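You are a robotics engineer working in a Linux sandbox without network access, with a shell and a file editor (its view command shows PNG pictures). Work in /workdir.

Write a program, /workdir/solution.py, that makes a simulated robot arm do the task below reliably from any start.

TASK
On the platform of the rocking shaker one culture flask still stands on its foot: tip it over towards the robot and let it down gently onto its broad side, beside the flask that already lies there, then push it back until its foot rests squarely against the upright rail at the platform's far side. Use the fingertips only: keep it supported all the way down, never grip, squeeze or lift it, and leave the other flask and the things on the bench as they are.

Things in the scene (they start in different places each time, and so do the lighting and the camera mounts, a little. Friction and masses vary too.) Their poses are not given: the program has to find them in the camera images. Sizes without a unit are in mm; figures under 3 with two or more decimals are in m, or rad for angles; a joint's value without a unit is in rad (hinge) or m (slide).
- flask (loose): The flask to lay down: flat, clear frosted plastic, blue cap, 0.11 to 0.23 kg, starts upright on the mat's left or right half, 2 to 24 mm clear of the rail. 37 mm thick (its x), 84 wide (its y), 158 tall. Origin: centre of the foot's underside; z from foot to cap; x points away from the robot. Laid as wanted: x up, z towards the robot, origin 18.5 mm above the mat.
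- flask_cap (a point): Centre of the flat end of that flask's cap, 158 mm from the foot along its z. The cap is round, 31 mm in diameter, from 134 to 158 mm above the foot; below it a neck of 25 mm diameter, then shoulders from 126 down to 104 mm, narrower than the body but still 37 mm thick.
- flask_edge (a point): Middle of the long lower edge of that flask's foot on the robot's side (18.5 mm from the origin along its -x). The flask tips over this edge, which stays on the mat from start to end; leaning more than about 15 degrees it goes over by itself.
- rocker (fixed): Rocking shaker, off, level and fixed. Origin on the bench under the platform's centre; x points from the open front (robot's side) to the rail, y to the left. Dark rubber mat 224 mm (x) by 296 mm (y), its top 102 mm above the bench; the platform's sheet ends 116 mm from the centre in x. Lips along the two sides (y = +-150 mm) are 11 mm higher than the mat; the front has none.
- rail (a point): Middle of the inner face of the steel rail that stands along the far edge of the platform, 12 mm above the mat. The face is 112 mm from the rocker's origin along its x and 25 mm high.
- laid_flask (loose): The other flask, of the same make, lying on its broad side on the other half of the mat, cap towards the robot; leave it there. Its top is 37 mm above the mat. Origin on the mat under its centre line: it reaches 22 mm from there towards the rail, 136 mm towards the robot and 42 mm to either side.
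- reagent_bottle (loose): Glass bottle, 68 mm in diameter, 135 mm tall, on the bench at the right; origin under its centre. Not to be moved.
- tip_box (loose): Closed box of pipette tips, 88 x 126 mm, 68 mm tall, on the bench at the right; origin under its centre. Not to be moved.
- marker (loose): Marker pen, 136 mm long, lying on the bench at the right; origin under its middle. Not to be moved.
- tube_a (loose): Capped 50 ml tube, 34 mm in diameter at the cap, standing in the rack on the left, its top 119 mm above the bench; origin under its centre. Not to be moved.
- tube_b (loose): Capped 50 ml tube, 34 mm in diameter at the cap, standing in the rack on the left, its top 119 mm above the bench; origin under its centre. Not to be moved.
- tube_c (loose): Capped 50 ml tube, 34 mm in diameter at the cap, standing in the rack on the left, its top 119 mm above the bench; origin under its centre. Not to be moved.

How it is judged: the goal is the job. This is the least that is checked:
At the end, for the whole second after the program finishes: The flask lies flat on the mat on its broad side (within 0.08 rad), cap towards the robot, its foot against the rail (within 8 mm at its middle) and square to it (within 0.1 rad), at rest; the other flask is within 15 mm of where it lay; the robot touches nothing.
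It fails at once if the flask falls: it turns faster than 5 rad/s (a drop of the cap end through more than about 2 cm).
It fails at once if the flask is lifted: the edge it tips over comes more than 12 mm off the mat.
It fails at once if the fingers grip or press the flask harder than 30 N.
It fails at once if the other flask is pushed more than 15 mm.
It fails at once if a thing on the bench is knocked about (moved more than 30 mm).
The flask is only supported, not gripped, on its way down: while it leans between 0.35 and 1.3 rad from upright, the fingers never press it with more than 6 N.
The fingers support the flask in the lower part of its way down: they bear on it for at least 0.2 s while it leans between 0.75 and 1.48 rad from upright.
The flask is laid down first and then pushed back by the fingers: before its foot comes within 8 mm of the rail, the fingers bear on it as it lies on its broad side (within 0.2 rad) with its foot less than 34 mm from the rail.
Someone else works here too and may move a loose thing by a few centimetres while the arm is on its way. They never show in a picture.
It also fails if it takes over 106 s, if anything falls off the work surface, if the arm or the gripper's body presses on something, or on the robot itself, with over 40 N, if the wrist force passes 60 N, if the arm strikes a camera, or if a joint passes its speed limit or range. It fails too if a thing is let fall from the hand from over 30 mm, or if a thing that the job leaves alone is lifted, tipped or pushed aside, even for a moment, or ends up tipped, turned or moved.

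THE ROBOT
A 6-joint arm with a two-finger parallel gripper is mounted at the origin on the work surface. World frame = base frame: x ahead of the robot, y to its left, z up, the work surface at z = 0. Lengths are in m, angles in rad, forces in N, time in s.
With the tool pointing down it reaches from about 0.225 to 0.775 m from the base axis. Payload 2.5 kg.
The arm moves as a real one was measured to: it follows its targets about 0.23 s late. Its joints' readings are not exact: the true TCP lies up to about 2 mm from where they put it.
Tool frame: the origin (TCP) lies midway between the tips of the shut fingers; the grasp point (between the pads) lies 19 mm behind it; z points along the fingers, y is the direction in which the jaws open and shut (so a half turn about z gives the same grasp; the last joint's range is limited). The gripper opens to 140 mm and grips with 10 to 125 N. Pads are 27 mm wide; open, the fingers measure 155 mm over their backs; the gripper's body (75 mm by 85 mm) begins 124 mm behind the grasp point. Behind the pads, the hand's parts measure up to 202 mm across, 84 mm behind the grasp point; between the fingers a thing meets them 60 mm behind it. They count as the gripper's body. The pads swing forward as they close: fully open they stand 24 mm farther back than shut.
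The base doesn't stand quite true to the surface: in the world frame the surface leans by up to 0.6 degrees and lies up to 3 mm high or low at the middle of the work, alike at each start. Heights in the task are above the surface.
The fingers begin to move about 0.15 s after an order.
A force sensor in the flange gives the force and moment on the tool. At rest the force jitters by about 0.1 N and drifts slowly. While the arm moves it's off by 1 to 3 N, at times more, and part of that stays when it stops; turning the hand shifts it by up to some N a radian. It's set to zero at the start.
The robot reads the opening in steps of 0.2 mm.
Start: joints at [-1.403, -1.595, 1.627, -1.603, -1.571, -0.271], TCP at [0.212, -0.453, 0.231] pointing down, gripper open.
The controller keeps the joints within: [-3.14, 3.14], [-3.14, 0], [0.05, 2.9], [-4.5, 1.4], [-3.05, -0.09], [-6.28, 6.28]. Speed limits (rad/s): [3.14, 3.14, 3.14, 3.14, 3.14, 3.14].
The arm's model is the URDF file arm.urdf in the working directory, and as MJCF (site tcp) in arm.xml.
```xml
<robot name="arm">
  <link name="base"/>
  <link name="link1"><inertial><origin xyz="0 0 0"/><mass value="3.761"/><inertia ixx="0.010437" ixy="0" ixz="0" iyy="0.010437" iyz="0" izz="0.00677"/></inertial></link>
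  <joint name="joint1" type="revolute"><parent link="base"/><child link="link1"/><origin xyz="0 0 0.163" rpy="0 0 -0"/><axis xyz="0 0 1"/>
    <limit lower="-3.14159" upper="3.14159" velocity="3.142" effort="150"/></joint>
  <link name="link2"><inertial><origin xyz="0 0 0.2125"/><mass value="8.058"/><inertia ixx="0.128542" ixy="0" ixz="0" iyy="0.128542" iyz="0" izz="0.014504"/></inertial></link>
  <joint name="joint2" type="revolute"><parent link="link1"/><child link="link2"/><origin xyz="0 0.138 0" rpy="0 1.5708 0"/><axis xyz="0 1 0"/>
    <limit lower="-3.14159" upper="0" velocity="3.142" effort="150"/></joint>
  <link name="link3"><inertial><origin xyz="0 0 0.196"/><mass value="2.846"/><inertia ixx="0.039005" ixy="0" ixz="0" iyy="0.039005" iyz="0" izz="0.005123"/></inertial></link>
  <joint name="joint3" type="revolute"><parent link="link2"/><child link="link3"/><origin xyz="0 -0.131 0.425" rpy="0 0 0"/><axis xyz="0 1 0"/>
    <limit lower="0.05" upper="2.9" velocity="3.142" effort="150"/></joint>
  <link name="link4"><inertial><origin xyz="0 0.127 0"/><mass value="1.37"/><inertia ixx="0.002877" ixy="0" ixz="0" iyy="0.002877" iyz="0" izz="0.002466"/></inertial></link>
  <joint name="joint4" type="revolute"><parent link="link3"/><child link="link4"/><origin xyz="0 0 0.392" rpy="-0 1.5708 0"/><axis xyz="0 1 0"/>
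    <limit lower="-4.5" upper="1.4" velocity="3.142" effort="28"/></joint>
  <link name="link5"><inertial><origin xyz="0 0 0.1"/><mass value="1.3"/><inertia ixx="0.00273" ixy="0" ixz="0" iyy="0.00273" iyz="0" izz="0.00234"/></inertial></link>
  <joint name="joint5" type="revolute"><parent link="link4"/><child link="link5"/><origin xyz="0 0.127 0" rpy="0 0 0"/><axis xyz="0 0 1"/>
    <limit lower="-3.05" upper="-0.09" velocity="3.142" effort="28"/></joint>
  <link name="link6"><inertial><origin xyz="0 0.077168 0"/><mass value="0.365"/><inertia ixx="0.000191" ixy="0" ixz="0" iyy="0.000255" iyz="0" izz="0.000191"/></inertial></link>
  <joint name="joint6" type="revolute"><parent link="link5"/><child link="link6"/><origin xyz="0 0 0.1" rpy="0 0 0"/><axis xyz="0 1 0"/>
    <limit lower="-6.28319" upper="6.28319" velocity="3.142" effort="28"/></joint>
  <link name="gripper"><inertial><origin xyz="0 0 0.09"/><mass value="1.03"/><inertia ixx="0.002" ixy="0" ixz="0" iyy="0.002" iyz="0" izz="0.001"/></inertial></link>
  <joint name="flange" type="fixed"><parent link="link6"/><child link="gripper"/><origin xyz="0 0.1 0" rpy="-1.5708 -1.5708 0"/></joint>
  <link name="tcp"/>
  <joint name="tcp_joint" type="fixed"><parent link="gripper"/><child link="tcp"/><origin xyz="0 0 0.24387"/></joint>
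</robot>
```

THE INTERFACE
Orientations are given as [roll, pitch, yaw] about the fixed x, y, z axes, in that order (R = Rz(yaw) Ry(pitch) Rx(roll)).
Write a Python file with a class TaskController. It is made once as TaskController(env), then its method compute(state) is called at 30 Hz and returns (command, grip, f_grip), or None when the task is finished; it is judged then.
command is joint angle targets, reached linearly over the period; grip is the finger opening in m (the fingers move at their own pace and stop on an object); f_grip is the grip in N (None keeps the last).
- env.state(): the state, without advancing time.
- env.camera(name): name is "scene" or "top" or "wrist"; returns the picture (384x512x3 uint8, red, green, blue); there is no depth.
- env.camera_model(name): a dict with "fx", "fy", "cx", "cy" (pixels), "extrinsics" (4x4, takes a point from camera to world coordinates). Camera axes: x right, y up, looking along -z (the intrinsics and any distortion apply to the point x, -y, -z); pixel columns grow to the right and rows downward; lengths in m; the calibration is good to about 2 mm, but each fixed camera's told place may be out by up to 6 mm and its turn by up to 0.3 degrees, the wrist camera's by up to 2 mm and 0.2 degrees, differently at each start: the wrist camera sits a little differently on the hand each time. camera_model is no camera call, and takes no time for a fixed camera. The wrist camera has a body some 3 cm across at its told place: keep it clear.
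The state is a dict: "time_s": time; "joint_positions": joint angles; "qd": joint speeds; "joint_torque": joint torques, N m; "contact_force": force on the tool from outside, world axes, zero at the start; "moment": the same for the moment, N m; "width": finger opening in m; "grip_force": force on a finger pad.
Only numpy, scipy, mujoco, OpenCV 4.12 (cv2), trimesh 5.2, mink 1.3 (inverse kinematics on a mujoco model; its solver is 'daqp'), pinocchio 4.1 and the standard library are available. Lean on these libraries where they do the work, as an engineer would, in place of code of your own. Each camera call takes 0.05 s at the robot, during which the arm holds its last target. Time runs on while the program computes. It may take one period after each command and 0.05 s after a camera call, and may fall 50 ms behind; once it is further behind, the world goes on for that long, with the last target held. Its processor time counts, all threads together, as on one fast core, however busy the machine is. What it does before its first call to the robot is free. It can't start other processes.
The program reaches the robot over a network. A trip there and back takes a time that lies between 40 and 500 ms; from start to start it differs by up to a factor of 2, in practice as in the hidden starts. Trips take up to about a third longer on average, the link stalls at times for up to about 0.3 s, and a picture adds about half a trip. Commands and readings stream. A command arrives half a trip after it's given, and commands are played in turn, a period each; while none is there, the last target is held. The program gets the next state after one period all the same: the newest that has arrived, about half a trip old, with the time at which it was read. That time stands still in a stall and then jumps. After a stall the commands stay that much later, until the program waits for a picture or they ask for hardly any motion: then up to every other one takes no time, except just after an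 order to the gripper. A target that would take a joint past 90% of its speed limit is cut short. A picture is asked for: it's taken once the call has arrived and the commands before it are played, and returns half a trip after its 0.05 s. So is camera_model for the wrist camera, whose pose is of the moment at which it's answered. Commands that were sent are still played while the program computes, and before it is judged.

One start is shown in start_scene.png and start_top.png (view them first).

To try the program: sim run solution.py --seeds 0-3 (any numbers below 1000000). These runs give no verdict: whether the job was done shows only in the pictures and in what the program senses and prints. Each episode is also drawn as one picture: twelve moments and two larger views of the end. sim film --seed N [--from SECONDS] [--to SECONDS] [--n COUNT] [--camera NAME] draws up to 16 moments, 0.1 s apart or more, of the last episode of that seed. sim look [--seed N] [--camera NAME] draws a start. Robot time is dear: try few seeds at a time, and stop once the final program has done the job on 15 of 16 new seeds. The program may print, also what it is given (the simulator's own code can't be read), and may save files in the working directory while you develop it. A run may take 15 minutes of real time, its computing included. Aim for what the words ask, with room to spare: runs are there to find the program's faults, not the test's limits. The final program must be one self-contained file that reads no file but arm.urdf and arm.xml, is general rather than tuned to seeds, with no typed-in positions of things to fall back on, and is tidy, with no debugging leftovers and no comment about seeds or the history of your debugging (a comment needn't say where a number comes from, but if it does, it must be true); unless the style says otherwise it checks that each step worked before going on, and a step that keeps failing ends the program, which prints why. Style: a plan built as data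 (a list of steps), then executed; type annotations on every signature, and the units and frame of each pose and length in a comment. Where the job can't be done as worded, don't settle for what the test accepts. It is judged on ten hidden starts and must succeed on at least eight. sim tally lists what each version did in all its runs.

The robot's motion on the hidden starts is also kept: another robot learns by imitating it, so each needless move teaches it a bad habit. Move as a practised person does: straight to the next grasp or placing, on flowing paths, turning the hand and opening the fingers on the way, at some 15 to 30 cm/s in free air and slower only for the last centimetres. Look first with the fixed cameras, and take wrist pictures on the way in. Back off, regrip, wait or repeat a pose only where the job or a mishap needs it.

```bash
cd /workdir; ls -la; cat arm.xml; sim --help; nproc
```

View /workdir/start_scene.png

View /workdir/start_top.png

```text
total 508
drwxr-xr-x  3 agent agent   4096 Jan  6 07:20 .
drwxr-xr-x 23 root  root    4096 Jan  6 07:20 ..
-rw-r--r--  1 agent agent   2854 Jan  1  1970 arm.urdf
-rw-r--r--  1 agent agent   1910 Jan  1  1970 arm.xml
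drwxr-xr-x  2 agent agent   4096 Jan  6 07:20 pics
-rw-r--r--  1 agent agent 255890 Jan  1  1970 start_scene.png
-rw-r--r--  1 agent agent 240594 Jan  1  1970 start_top.png
<mujoco model="arm">
  <compiler angle="radian" eulerseq="XYZ"/>
  <worldbody>
    <body name="link1" pos="0 0 0.163" euler="0 0 -0">
      <joint name="joint1" axis="0 0 1" range="-3.14159 3.14159" armature="2.92"/>
      <inertial pos="0 0 0" mass="3.761" fullinertia="0.010437 0.010437 0.00677 0 0 0"/>
      <body name="link2" pos="0 0.138 0" euler="0 1.5708 0">
        <joint name="joint2" axis="0 1 0" range="-3.14159 0" armature="2.93"/>
        <inertial pos="0 0 0.2125" mass="8.058" fullinertia="0.128542 0.128542 0.014504 0 0 0"/>
        <body name="link3" pos="0 -0.131 0.425" euler="0 0 0">
          <joint name="joint3" axis="0 1 0" range="0.05 2.9" armature="2.59"/>
          <inertial pos="0 0 0.196" mass="2.846" fullinertia="0.039005 0.039005 0.005123 0 0 0"/>
          <body name="link4" pos="0 0 0.392" euler="-0 1.5708 0">
            <joint name="joint4" axis="0 1 0" range="-4.5 1.4" armature="0.304"/>
            <inertial pos="0 0.127 0" mass="1.37" fullinertia="0.002877 0.002877 0.002466 0 0 0"/>
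            <body name="link5" pos="0 0.127 0" euler="0 0 0">
              <joint name="joint5" axis="0 0 1" range="-3.05 -0.09" armature="0.299"/>
              <inertial pos="0 0 0.1" mass="1.3" fullinertia="0.00273 0.00273 0.00234 0 0 0"/>
              <body name="link6" pos="0 0 0.1" euler="0 0 0">
                <joint name="joint6" axis="0 1 0" range="-6.28319 6.28319" armature="0.292"/>
                <inertial pos="0 0.077168 0" mass="0.365" fullinertia="0.000191 0.000255 0.000191 0 0 0"/>
                <body name="gripper" pos="0 0.1 0" euler="-1.5708 -1.5708 0">
                  <inertial pos="0 0 0.090" mass="1.03" diaginertia="0.002 0.002 0.001"/>
                  <site name="tcp" pos="0 0 0.24387"/>
                </body>
              </body>
            </body>
          </body>
        </body>
      </body>
    </body>
  </worldbody>
</mujoco>usage: sim [-h] {run,look,film,tally} ...

positional arguments:
  {run,look,film,tally}

options:
  -h, --help            show this help message and exit
4
```

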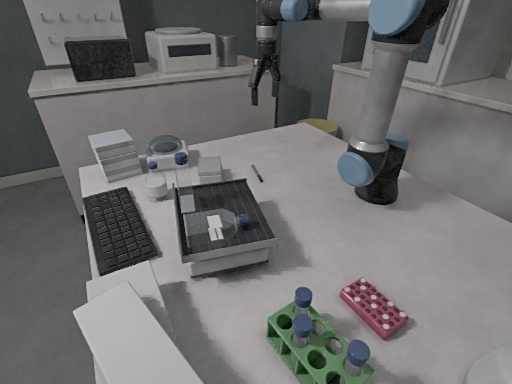

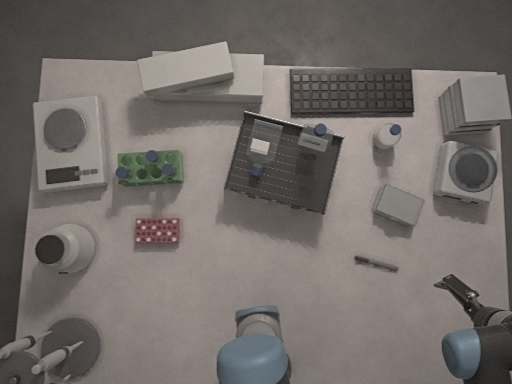

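```bash
cd /workdir; for c in run look film tally; do sim $c --help; done; ls pics; python -c "
import cv2
for n,b in (('scene',(130,120,300,290)),('top',(200,85,370,235))):
    a=cv2.imread(f'start_{n}.png'); cv2.imwrite(f'/tmp/{n}.png',cv2.resize(a[b[1]:b[3],b[0]:b[2]],None,fx=6,fy=6,interpolation=cv2.INTER_CUBIC))
"; sim look --seed 1; python -c "import matplotlib"
```

View /tmp/scene.png

View /tmp/top.png

```text
usage: sim run [-h] [--seeds SEEDS] [--film] program

positional arguments:
  program

options:
  -h, --help     show this help message and exit
  --seeds SEEDS
  --film
usage: sim look [-h] [--seed SEED] [--camera CAMERA]

options:
  -h, --help       show this help message and exit
  --seed SEED
  --camera CAMERA
usage: sim film [-h] [--seed SEED] [--from START] [--to STOP] [--n N]
                [--camera CAMERA]

options:
  -h, --help       show this help message and exit
  --seed SEED
  --from START
  --to STOP
  --n N
  --camera CAMERA
usage: sim tally [-h] [program]

positional arguments:
  program

options:
  -h, --help  show this help message and exit
picture: /workdir/pics/look_1.png
Traceback (most recent call last):
  File "<string>", line 1, in <module>
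    import matplotlib
ModuleNotFoundError: No module named 'matplotlib'
```

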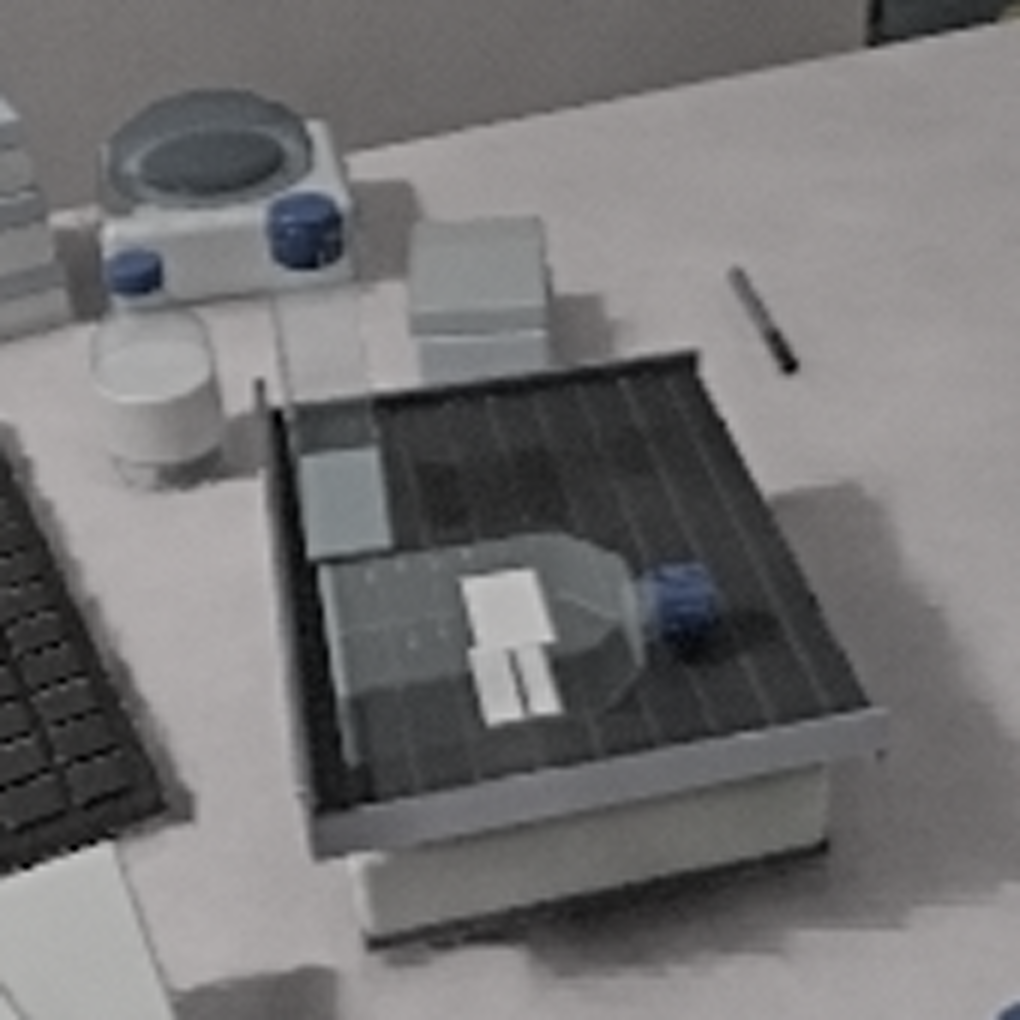

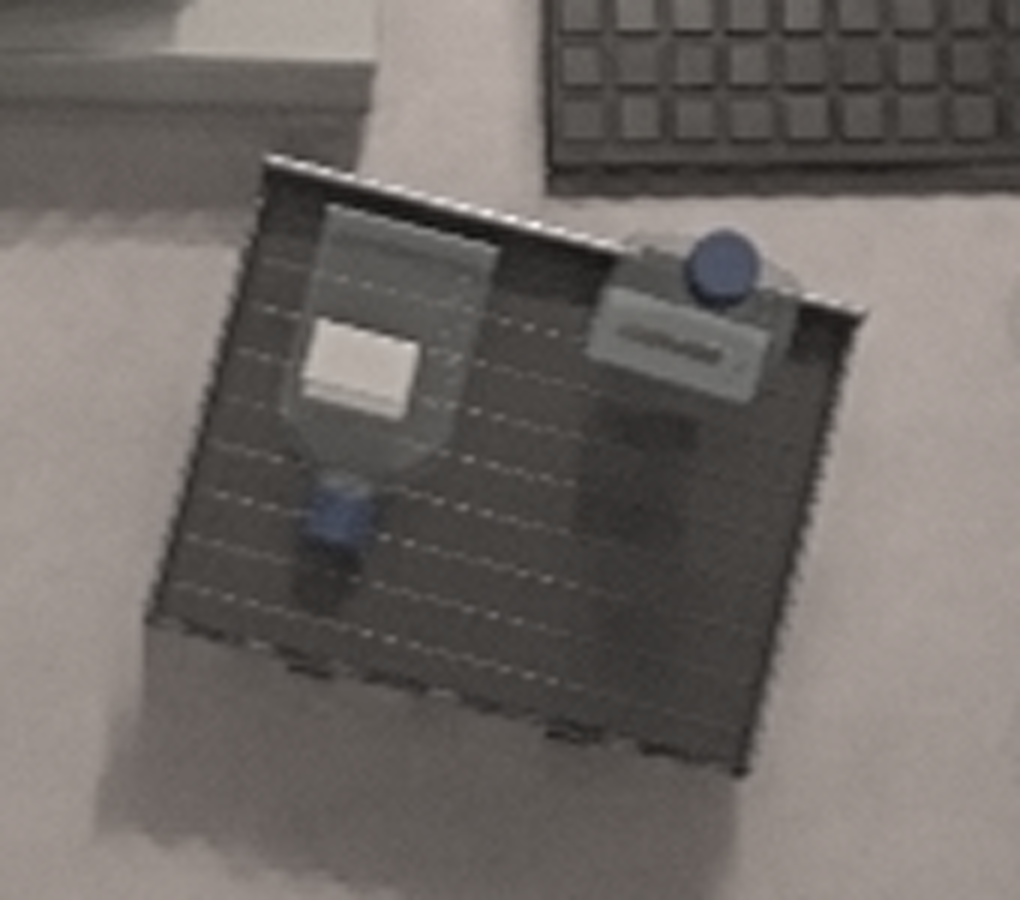

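```bash
cd /workdir; for s in 2 3 4 5 6 7; do sim look --seed $s; done; sim look --seed 1 --camera wrist; ls pics; python -c "
import cv2,glob
for f in glob.glob('pics/*'): print(f,cv2.imread(f).shape)"
```

View /workdir/pics/look_2.png

```text
picture: /workdir/pics/look_2.png
picture: /workdir/pics/look_3.png
picture: /workdir/pics/look_4.png
picture: /workdir/pics/look_5.png
picture: /workdir/pics/look_6.png
picture: /workdir/pics/look_7.png
picture: /workdir/pics/look_8.png
look_1.png
look_2.png
look_3.png
look_4.png
look_5.png
look_6.png
look_7.png
look_8.png
pics/look_5.png (384, 512, 3)
pics/look_8.png (384, 512, 3)
pics/look_4.png (384, 512, 3)
pics/look_3.png (384, 512, 3)
pics/look_6.png (384, 512, 3)
pics/look_7.png (384, 512, 3)
pics/look_1.png (384, 512, 3)
pics/look_2.png (384, 512, 3)
```

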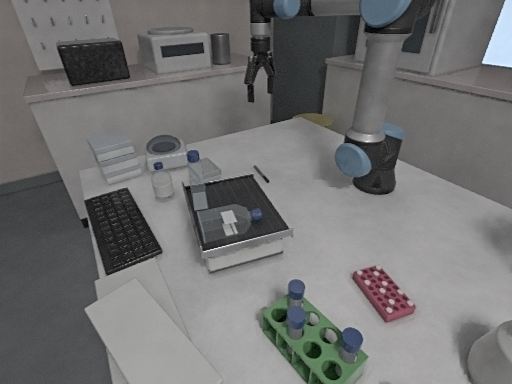

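```bash
cd /workdir; mkdir -p data; cat > capture.py <<'E'
import pickle, time, os, numpy as np
class TaskController:
    def __init__(self, env):
        d={}
        for n in ('top','scene','wrist'):
            t=env.state()['time_s']
            d[n]=env.camera(n); d[n+'_m']=env.camera_model(n)
            print(n,t,env.state()['time_s'],d[n+'_m'])
        d['state']=env.state(); print(d['state'])
        k=len([f for f in os.listdir('data') if f.startswith('cap')])
        pickle.dump(d,open(f'data/cap_{int(abs(d["top_m"]["extrinsics"][0][3])*1e7)}.pkl','wb'))
    def compute(self,s): return None
E
time sim run capture.py --seeds 0-1; ls data pics
```

```text
seed 0: ran (2.73 s)
  peaks (forces smoothed over 0.04 s; joint_speed as a share of its limit): {'wrist_N': 0.03, 'joint_speed': 0.0}
  printed:
    top 0.0 0.2833 {'fx': 423.43115833801363, 'fy': 423.43115833801363, 'cx': 263.10639073897573, 'cy': 182.65913117653923, 'extrinsics': array([[-0.00731853,  0.99222261, -0.12426074,  0.38346952],
           [-0.99996927, -0.00691239,  0.00369928,  0.02057736],
           [ 0.00281157,  0.124284  ,  0.9922427 ,  1.29636652],
           [ 0.        ,  0.        ,  0.        ,  1.        ]])}
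    scene 0.2833 0.675 {'fx': 292.370809312191, 'fy': 292.370809312191, 'cx': 253.79630563730848, 'cy': 192.64466936414132, 'extrinsics': array([[-0.86229837, -0.28093045,  0.42133075,  0.83745563],
           [ 0.50625499, -0.49817799,  0.70393506,  0.57606229],
           [ 0.01214091,  0.82030285,  0.57180052,  0.59733094],
           [ 0.        ,  0.        ,  0.        ,  1.        ]])}
    wrist 0.675 1.3083 {'fx': 272.15817706721674, 'fy': 272.15817706721674, 'cx': 255.26006399839926, 'cy': 194.77223153738922, 'extrinsics': array([[-9.04639883e-01,  4.15650278e-01,  9.41356946e-02,
             2.48385937e-01],
           [-4.26176821e-01, -8.82295781e-01, -1.99818596e-01,
            -5.17181135e-01],
           [ 8.70945140e-07, -2.20882323e-01,  9.75300466e-01,
             4.54631694e-01],
           [ 0.00000000e+00,  0.00000000e+00,  0.00000000e+00,
             1.00000000e+00]])}
    {'time_s': 1.3083, 'joint_positions': array([-1.403304, -1.5945  ,  1.6272  , -1.6035  , -1.5708  , -0.271308]), 'qd': array([ 0.00057872,  0.00082153,  0.00251539, -0.00062376, -0.00033111,
           -0.00018937]), 'joint_torque': array([  0.08767899, -22.72387705, -23.72286565,  -2.66198158,
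             0.02495605,   0.0312329 ]), 'contact_force': array([0.04035754, 0.05598374, 0.23104745]), 'moment': array([-0.0006584 ,  0.00404446, -0.00103085]), 'grip_force': 0.0, 'width': 0.139992}
seed 1: ran (2.75 s)
  peaks (forces smoothed over 0.04 s; joint_speed as a share of its limit): {'wrist_N': 0.03, 'joint_speed': 0.0}
  printed:
    top 0.0 0.2833 {'fx': 423.43115833801363, 'fy': 423.43115833801363, 'cx': 263.10639073897573, 'cy': 182.65913117653923, 'extrinsics': array([[-2.00218228e-02,  9.90875008e-01, -1.33288576e-01,
             3.66066619e-01],
           [-9.99796238e-01, -2.01858086e-02,  1.21015181e-04,
             3.11682096e-02],
           [-2.57062677e-03,  1.33263840e-01,  9.91077263e-01,
             1.31750206e+00],
           [ 0.00000000e+00,  0.00000000e+00,  0.00000000e+00,
             1.00000000e+00]])}
    scene 0.2833 0.6917 {'fx': 292.370809312191, 'fy': 292.370809312191, 'cx': 253.79630563730848, 'cy': 192.64466936414132, 'extrinsics': array([[-0.84671601, -0.28989146,  0.44613332,  0.84006149],
           [ 0.53195679, -0.47654535,  0.69994751,  0.55461524],
           [ 0.00969396,  0.82998041,  0.5577083 ,  0.55896176],
           [ 0.        ,  0.        ,  0.        ,  1.        ]])}
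    wrist 0.6917 1.3333 {'fx': 272.15817706721674, 'fy': 272.15817706721674, 'cx': 255.26006399839926, 'cy': 194.77223153738922, 'extrinsics': array([[-9.04639883e-01,  4.15650289e-01,  9.41356420e-02,
             2.48386746e-01],
           [-4.26176820e-01, -8.82295765e-01, -1.99818672e-01,
            -5.17180811e-01],
           [ 7.89489421e-07, -2.20882368e-01,  9.75300456e-01,
             4.54633415e-01],
           [ 0.00000000e+00,  0.00000000e+00,  0.00000000e+00,
             1.00000000e+00]])}
    {'time_s': 1.3333, 'joint_positions': array([-1.403292, -1.594488,  1.6272  , -1.6035  , -1.5708  , -0.271296]), 'qd': array([-9.18309563e-04,  1.00584664e-03, -1.17004789e-03,  1.45573078e-04,
            1.59066894e-03, -7.35489835e-05]), 'joint_torque': array([  0.11966358, -22.7556094 , -23.69778791,  -2.62535553,
             0.04166646,  -0.02443665]), 'contact_force': array([-0.09155306,  0.11700111,  0.0270553 ]), 'moment': array([-0.00124661,  0.00971239,  0.00128957]), 'grip_force': 0.0, 'width': 0.139992}
2 run
data:
cap_3660666.pkl
cap_3834695.pkl

pics:
look_1.png
look_2.png
look_3.png
look_4.png
look_5.png
look_6.png
look_7.png
look_8.png

real	0m8.810s
user	0m0.042s
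sys	0m0.013s
```

```bash
cd /workdir; sed -i '/print/{s/print(n,t.*/pass/;s/; print(d\[.state.\])//}' capture.py; sim run capture.py --seeds 2-15 | grep -v peaks; cat > mont.py <<'E'
import pickle,glob,cv2,numpy as np,os
fs=sorted(glob.glob('data/cap_*'),key=os.path.getmtime)
D=[pickle.load(open(f,'rb')) for f in fs]
for n,b in (('top',(150,60,380,260)),('scene',(110,110,340,310))):
    ims=[cv2.resize(d[n][b[1]:b[3],b[0]:b[2],::-1],None,fx=2,fy=2,interpolation=cv2.INTER_CUBIC) for d in D[:16]]
    cv2.imwrite(f'/tmp/{n}.png',np.vstack([np.hstack(ims[i:i+4]) for i in range(0,16,4)]))
cv2.imwrite('/tmp/wrist.png',D[0]['wrist'][...,::-1])
E
python mont.py
```

View /tmp/top.png

View /tmp/scene.png

View /tmp/wrist.png

```text
seed 2: ran (2.76 s)
seed 3: ran (2.3 s)
seed 4: ran (2.48 s)
seed 5: ran (2.48 s)
seed 6: ran (2.89 s)
seed 7: ran (2.54 s)
seed 8: ran (2.53 s)
seed 9: ran (3.05 s)
seed 10: ran (2.8 s)
seed 11: ran (2.43 s)
seed 12: ran (2.63 s)
seed 13: ran (2.63 s)
seed 14: ran (2.86 s)
seed 15: ran (2.98 s)
14 run
```

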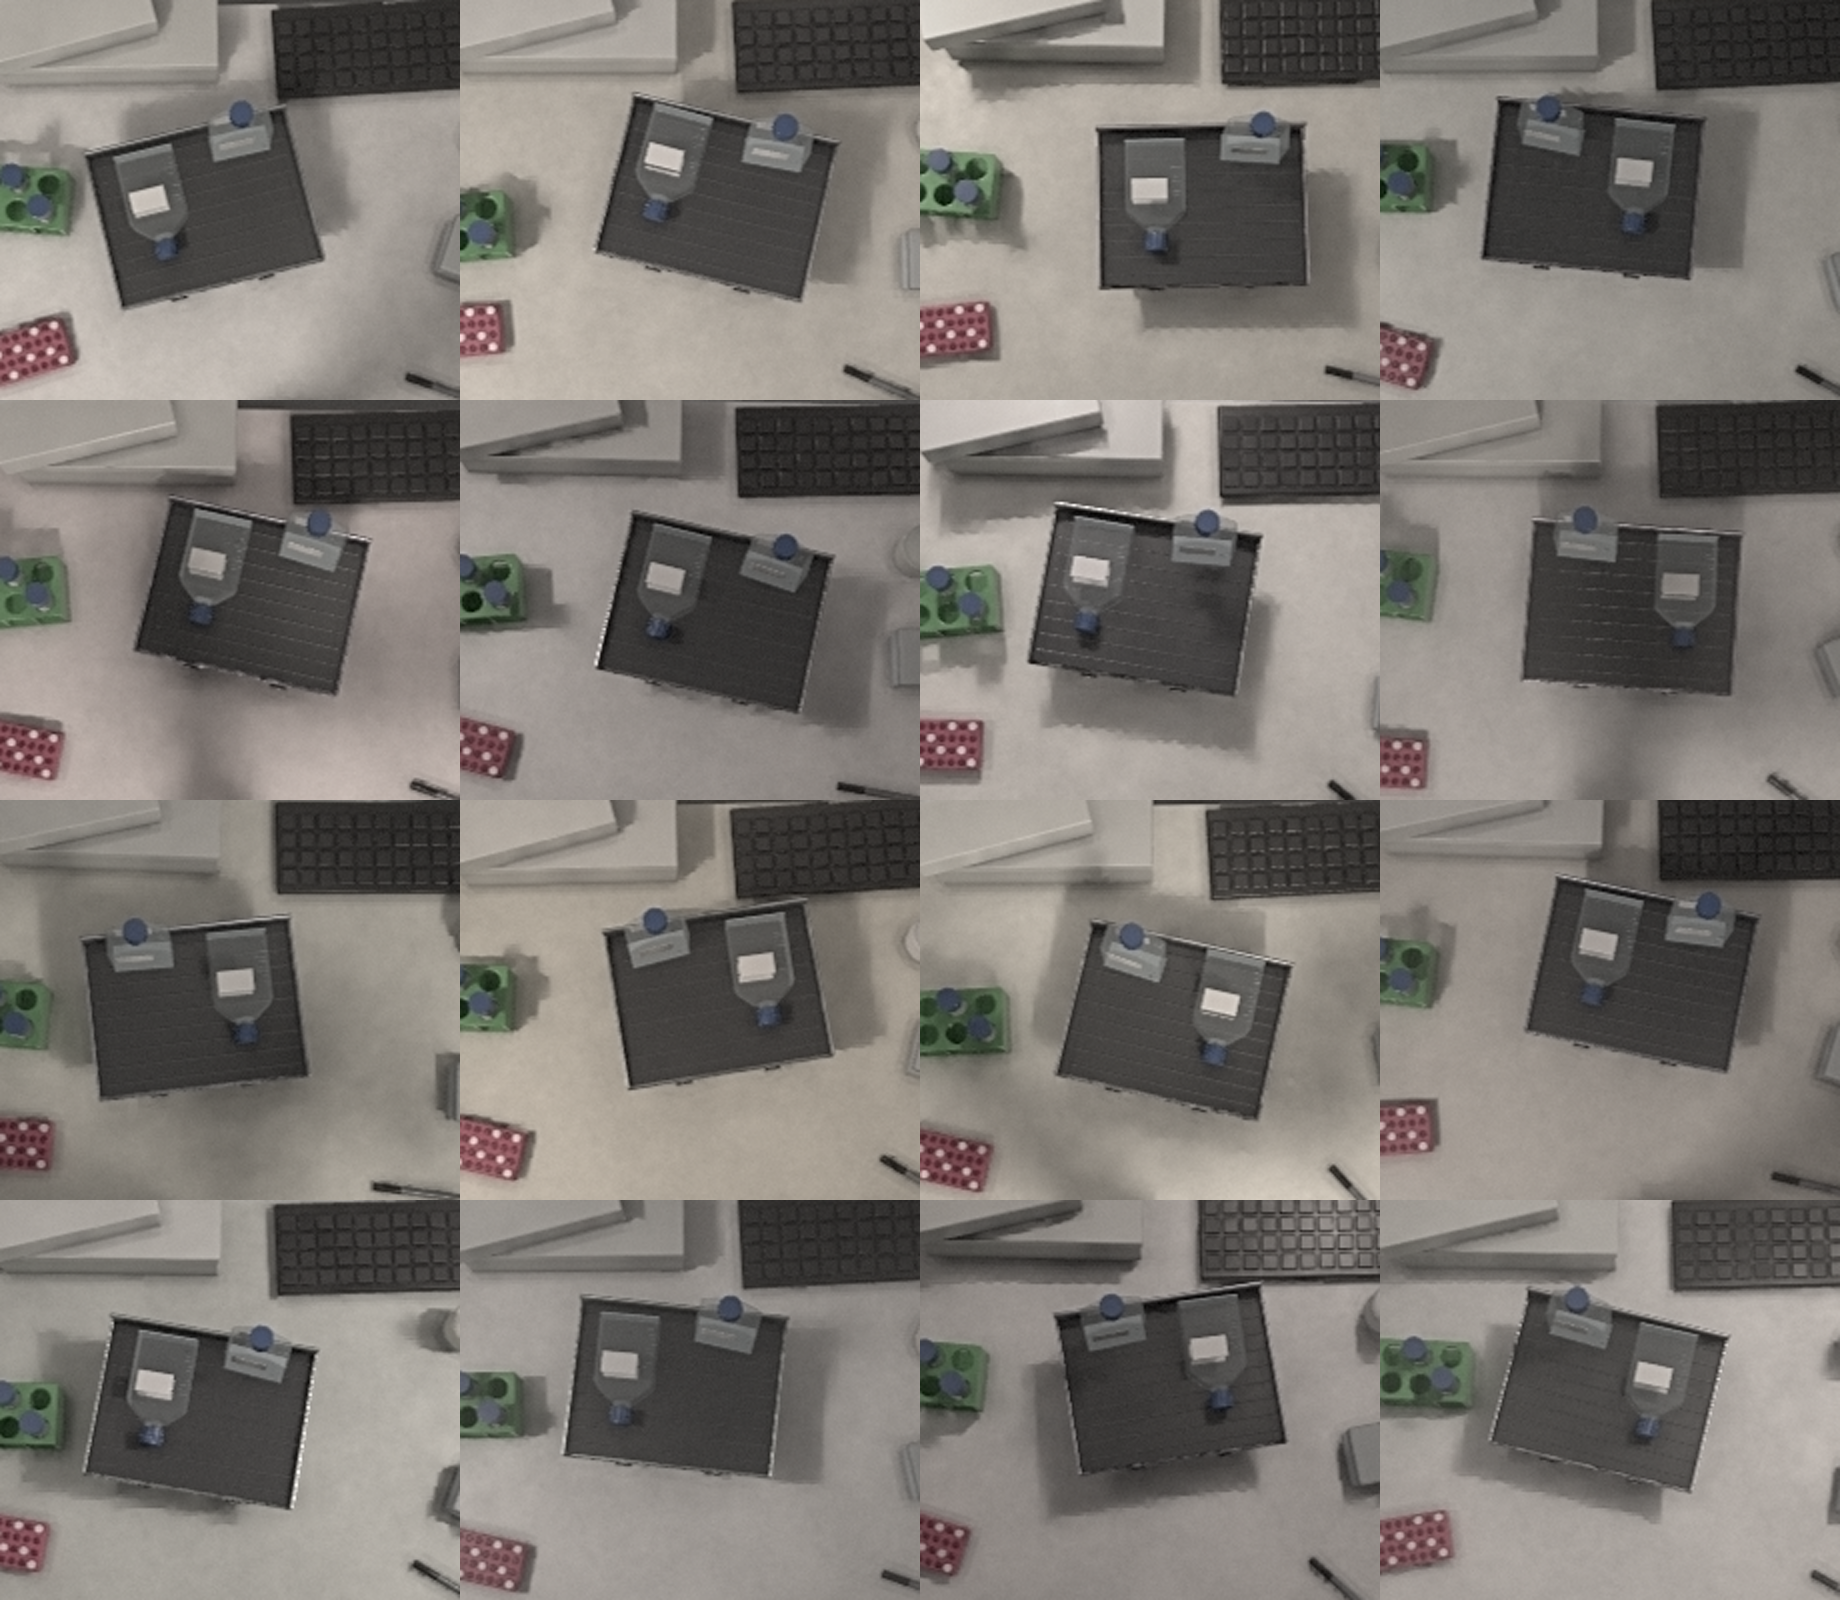

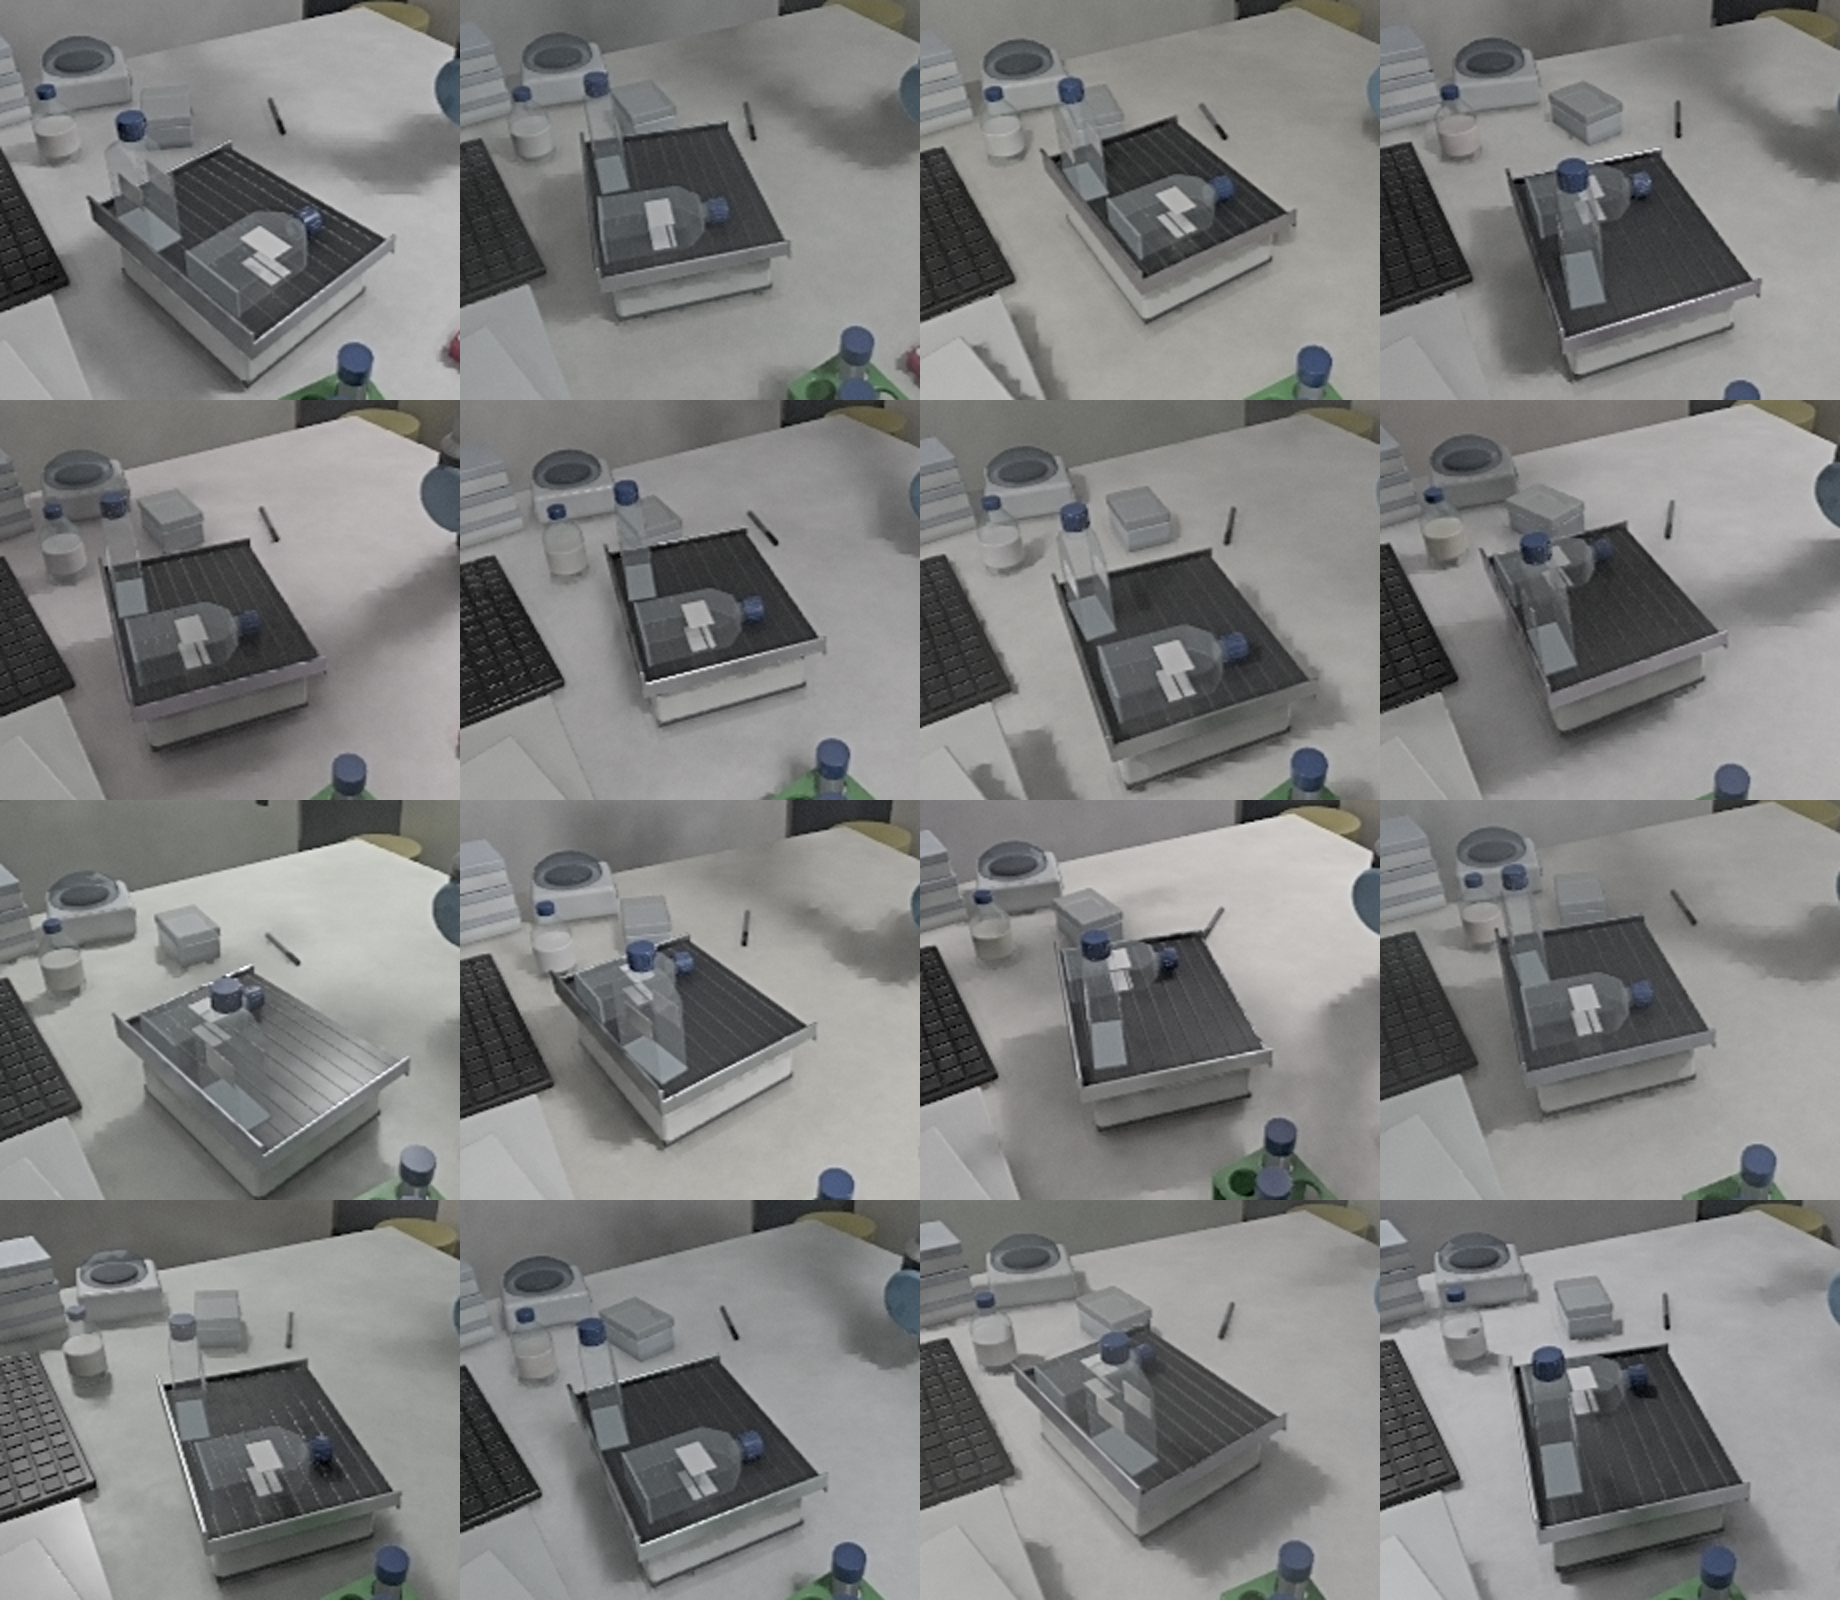

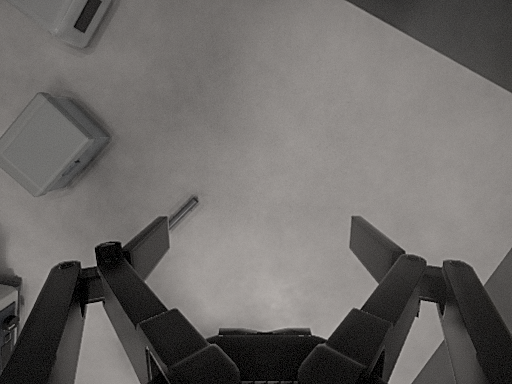

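```bash
cd /workdir; cat > lib0.py <<'E'
import numpy as np, cv2, mujoco, mink
from scipy.spatial.transform import Rotation as Rot, Slerp
from scipy import ndimage as ndi
class View:
    def __init__(s,img,m):
        s.img=img; s.T=np.array(m['extrinsics']); s.f=np.array([m['fx'],m['fy']]); s.c=np.array([m['cx'],m['cy']])
    def project(s,P):
        p=(P-s.T[:3,3])@s.T[:3,:3]
        return s.c+s.f*p[...,:2]*[1,-1]/-p[...,2:]
    def lift(s,uv,z):
        d=s.T[:3,:3]@np.r_[(uv-s.c)/s.f*[1,-1],-1]
        return s.T[:3,3]+d*(z-s.T[2,3])/d[2]
    def sample(s,ch,P):
        uv=s.project(P).astype(np.float32)
        return cv2.remap(ch,uv[...,0],uv[...,1],cv2.INTER_LINEAR,borderMode=cv2.BORDER_REPLICATE)
def Rz(a): return Rot.from_euler('z',a).as_matrix()
def find_rocker(v):
    st=.003
    xs=np.arange(.15,.9,st); ys=np.arange(-.5,.5,st)
    P=np.stack(np.broadcast_arrays(xs[:,None],ys[None],.108),-1)
    g=np.log(v.sample(v.img.mean(2).astype(np.float32),P)+10)
    k=np.arange(-72,73)*st; best=(-9,)
    for a in np.arange(-.6,.61,.03):
        u=np.abs(k[:,None]*np.cos(a)+k[None]*np.sin(a))-.116; w=np.abs(-k[:,None]*np.sin(a)+k[None]*np.cos(a))-.151
        d=np.maximum(u,w); o=(d>0)&(d<.012); i=(d<0)&(d>-.012)
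        r=cv2.filter2D(g,-1,(o/o.sum()-i/i.sum()).astype(np.float32))
        ij=np.unravel_index(r.argmax(),r.shape)
        if r[ij]>best[0]: best=(r[ij],xs[ij[0]],ys[ij[1]],a)
    return best
def blue(img):
    f=img.astype(np.float32); return (f[...,2]-f[...,0])/(f[...,2]+f[...,0]+10)
def blobs(v):
    b=cv2.GaussianBlur(blue(v.img),(0,0),1)
    n,l,st,c=cv2.connectedComponentsWithStats((b>.15).astype(np.uint8))
    return [(c[i],st[i,4]) for i in range(1,n) if st[i,4]>25]
def coarse(v):
    sc,x,y,a=find_rocker(v)
    for c,A in blobs(v):
        p=v.lift(c,.255); l=Rz(a).T@(p-[x,y,0])
        if .02<l[0]<.125 and abs(l[1])<.15: return sc,x,y,a,p,l,A
class Arm:
    def __init__(s):
        s.m=mujoco.MjModel.from_xml_path('arm.xml'); s.c=mink.Configuration(s.m); s.t=mink.FrameTask('tcp','site',1.,1.)
    def fk(s,q):
        s.c.update(q); return s.c.get_transform_frame_to_world('tcp','site').as_matrix()
    def ik(s,p,R,q):
        s.c.update(q); s.t.set_target(mink.SE3.from_rotation_and_translation(mink.SO3.from_matrix(R),p))
        for _ in range(3): s.c.integrate_inplace(mink.solve_ik(s.c,[s.t],1.,'daqp',1e-9),1.)
        return s.c.q
E
cat > t0.py <<'E'
from lib0 import *
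import pickle,glob,os,time
D=[pickle.load(open(f,'rb')) for f in sorted(glob.glob('data/cap_*'),key=os.path.getmtime)]
np.set_printoptions(precision=4,suppress=True)
A=Arm()
for d in D:
    t=time.process_time(); r=coarse(View(d['top'],d['top_m'])); print(np.array(r[:4]),*r[4:],round(time.process_time()-t,2))
for d in D[:4]:
    T=A.fk(d['state']['joint_positions']); print(np.linalg.inv(T)@d['wrist_m']['extrinsics'])
print(T)
E
python t0.py
```

```text
[0.6127 0.588  0.064  0.21  ] [0.6803 0.0096 0.255 ] [ 0.0789 -0.0725  0.255 ] 39 1.3
[ 0.5599  0.603  -0.026  -0.24  ] [ 0.6641 -0.1076  0.255 ] [ 0.0787 -0.0648  0.255 ] 42 1.32
[ 0.6294  0.57   -0.035   0.03  ] [ 0.6568 -0.1039  0.255 ] [ 0.0847 -0.0715  0.255 ] 37 1.43
[ 0.6742  0.606   0.037  -0.12  ] [0.6788 0.0942 0.255 ] [0.0655 0.0655 0.255 ] 46 1.05
Traceback (most recent call last):
  File "/workdir/t0.py", line 7, in <module>
    t=time.process_time(); r=coarse(View(d['top'],d['top_m'])); print(np.array(r[:4]),*r[4:],round(time.process_time()-t,2))
                                                                               ~^^^^
TypeError: 'NoneType' object is not subscriptable
```

```bash
cd /workdir; cat > t1.py <<'E'
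from lib0 import *
import pickle,glob,os,time
D=[pickle.load(open(f,'rb')) for f in sorted(glob.glob('data/cap_*'),key=os.path.getmtime)]
ims=[]
for d in D:
    b=blue(d['top']); b-=np.median(b); b=cv2.GaussianBlur(b,(0,0),1)
    ims.append(cv2.applyColorMap(cv2.resize(np.clip(b[60:260,150:380]*600,0,255).astype(np.uint8),None,fx=2,fy=2),cv2.COLORMAP_TURBO))
cv2.imwrite('/tmp/a.png',np.vstack([np.hstack(ims[i:i+4]) for i in range(0,16,4)]))
E
python t1.py; sed -i 's/b=cv2.GaussianBlur(blue(v.img),(0,0),1)/b=cv2.GaussianBlur(blue(v.img),(0,0),1); b-=np.median(b)/; s/st=.003/st=.006/; s/-72,73/-36,37/; s/^class View/cv2.setNumThreads(1)\nclass View/' lib0.py; python t0.py
```

View /tmp/a.png

```text
[0.6154 0.588  0.064  0.21  ] [0.6795 0.0096 0.255 ] [ 0.0781 -0.0723  0.255 ] 81 0.64
[ 0.5338  0.606  -0.026  -0.24  ] [ 0.6633 -0.1079  0.255 ] [ 0.0751 -0.0659  0.255 ] 92 0.59
[ 0.6133  0.57   -0.038   0.03  ] [ 0.6556 -0.1034  0.255 ] [ 0.0836 -0.068   0.255 ] 80 0.59
[ 0.6403  0.606   0.034  -0.12  ] [0.679  0.0937 0.255 ] [0.0653 0.068  0.255 ] 83 0.59
[ 0.51   0.606 -0.002 -0.21 ] [ 0.6742 -0.0825  0.255 ] [ 0.0834 -0.0645  0.255 ] 71 0.59
[ 0.6607  0.588  -0.026  -0.21  ] [ 0.6462 -0.1042  0.255 ] [ 0.0732 -0.0643  0.255 ] 79 0.59
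[ 0.6202  0.594   0.046  -0.15  ] [ 0.6659 -0.0326  0.255 ] [ 0.0828 -0.067   0.255 ] 68 0.58
[ 0.4689  0.594  -0.02   -0.06  ] [0.6795 0.0447 0.255 ] [0.0814 0.0697 0.255 ] 42 0.6
[0.5083 0.582  0.058  0.15  ] [0.654  0.1331 0.255 ] [0.0824 0.0635 0.255 ] 74 0.51
[ 0.5423  0.618  -0.026   0.12  ] [0.6836 0.0611 0.255 ] [0.0756 0.0786 0.255 ] 80 0.45
[ 0.4826  0.564  -0.002  -0.24  ] [0.6504 0.0556 0.255 ] [0.0703 0.0765 0.255 ] 66 0.44
[ 0.5129  0.612  -0.038  -0.18  ] [ 0.6783 -0.1118  0.255 ] [ 0.0784 -0.0608  0.255 ] 91 0.44
[ 0.5757  0.582   0.058  -0.18  ] [ 0.6497 -0.0213  0.255 ] [ 0.0808 -0.0659  0.255 ] 67 0.44
[ 0.5398  0.618   0.046  -0.12  ] [ 0.6898 -0.0282  0.255 ] [ 0.0801 -0.0651  0.255 ] 45 0.47
[ 0.4993  0.606  -0.014   0.18  ] [0.6711 0.0707 0.255 ] [0.0792 0.0717 0.255 ] 37 0.57
Traceback (most recent call last):
  File "/workdir/t0.py", line 7, in <module>
    t=time.process_time(); r=coarse(View(d['top'],d['top_m'])); print(np.array(r[:4]),*r[4:],round(time.process_time()-t,2))
                                                                               ~^^^^
TypeError: 'NoneType' object is not subscriptable
```

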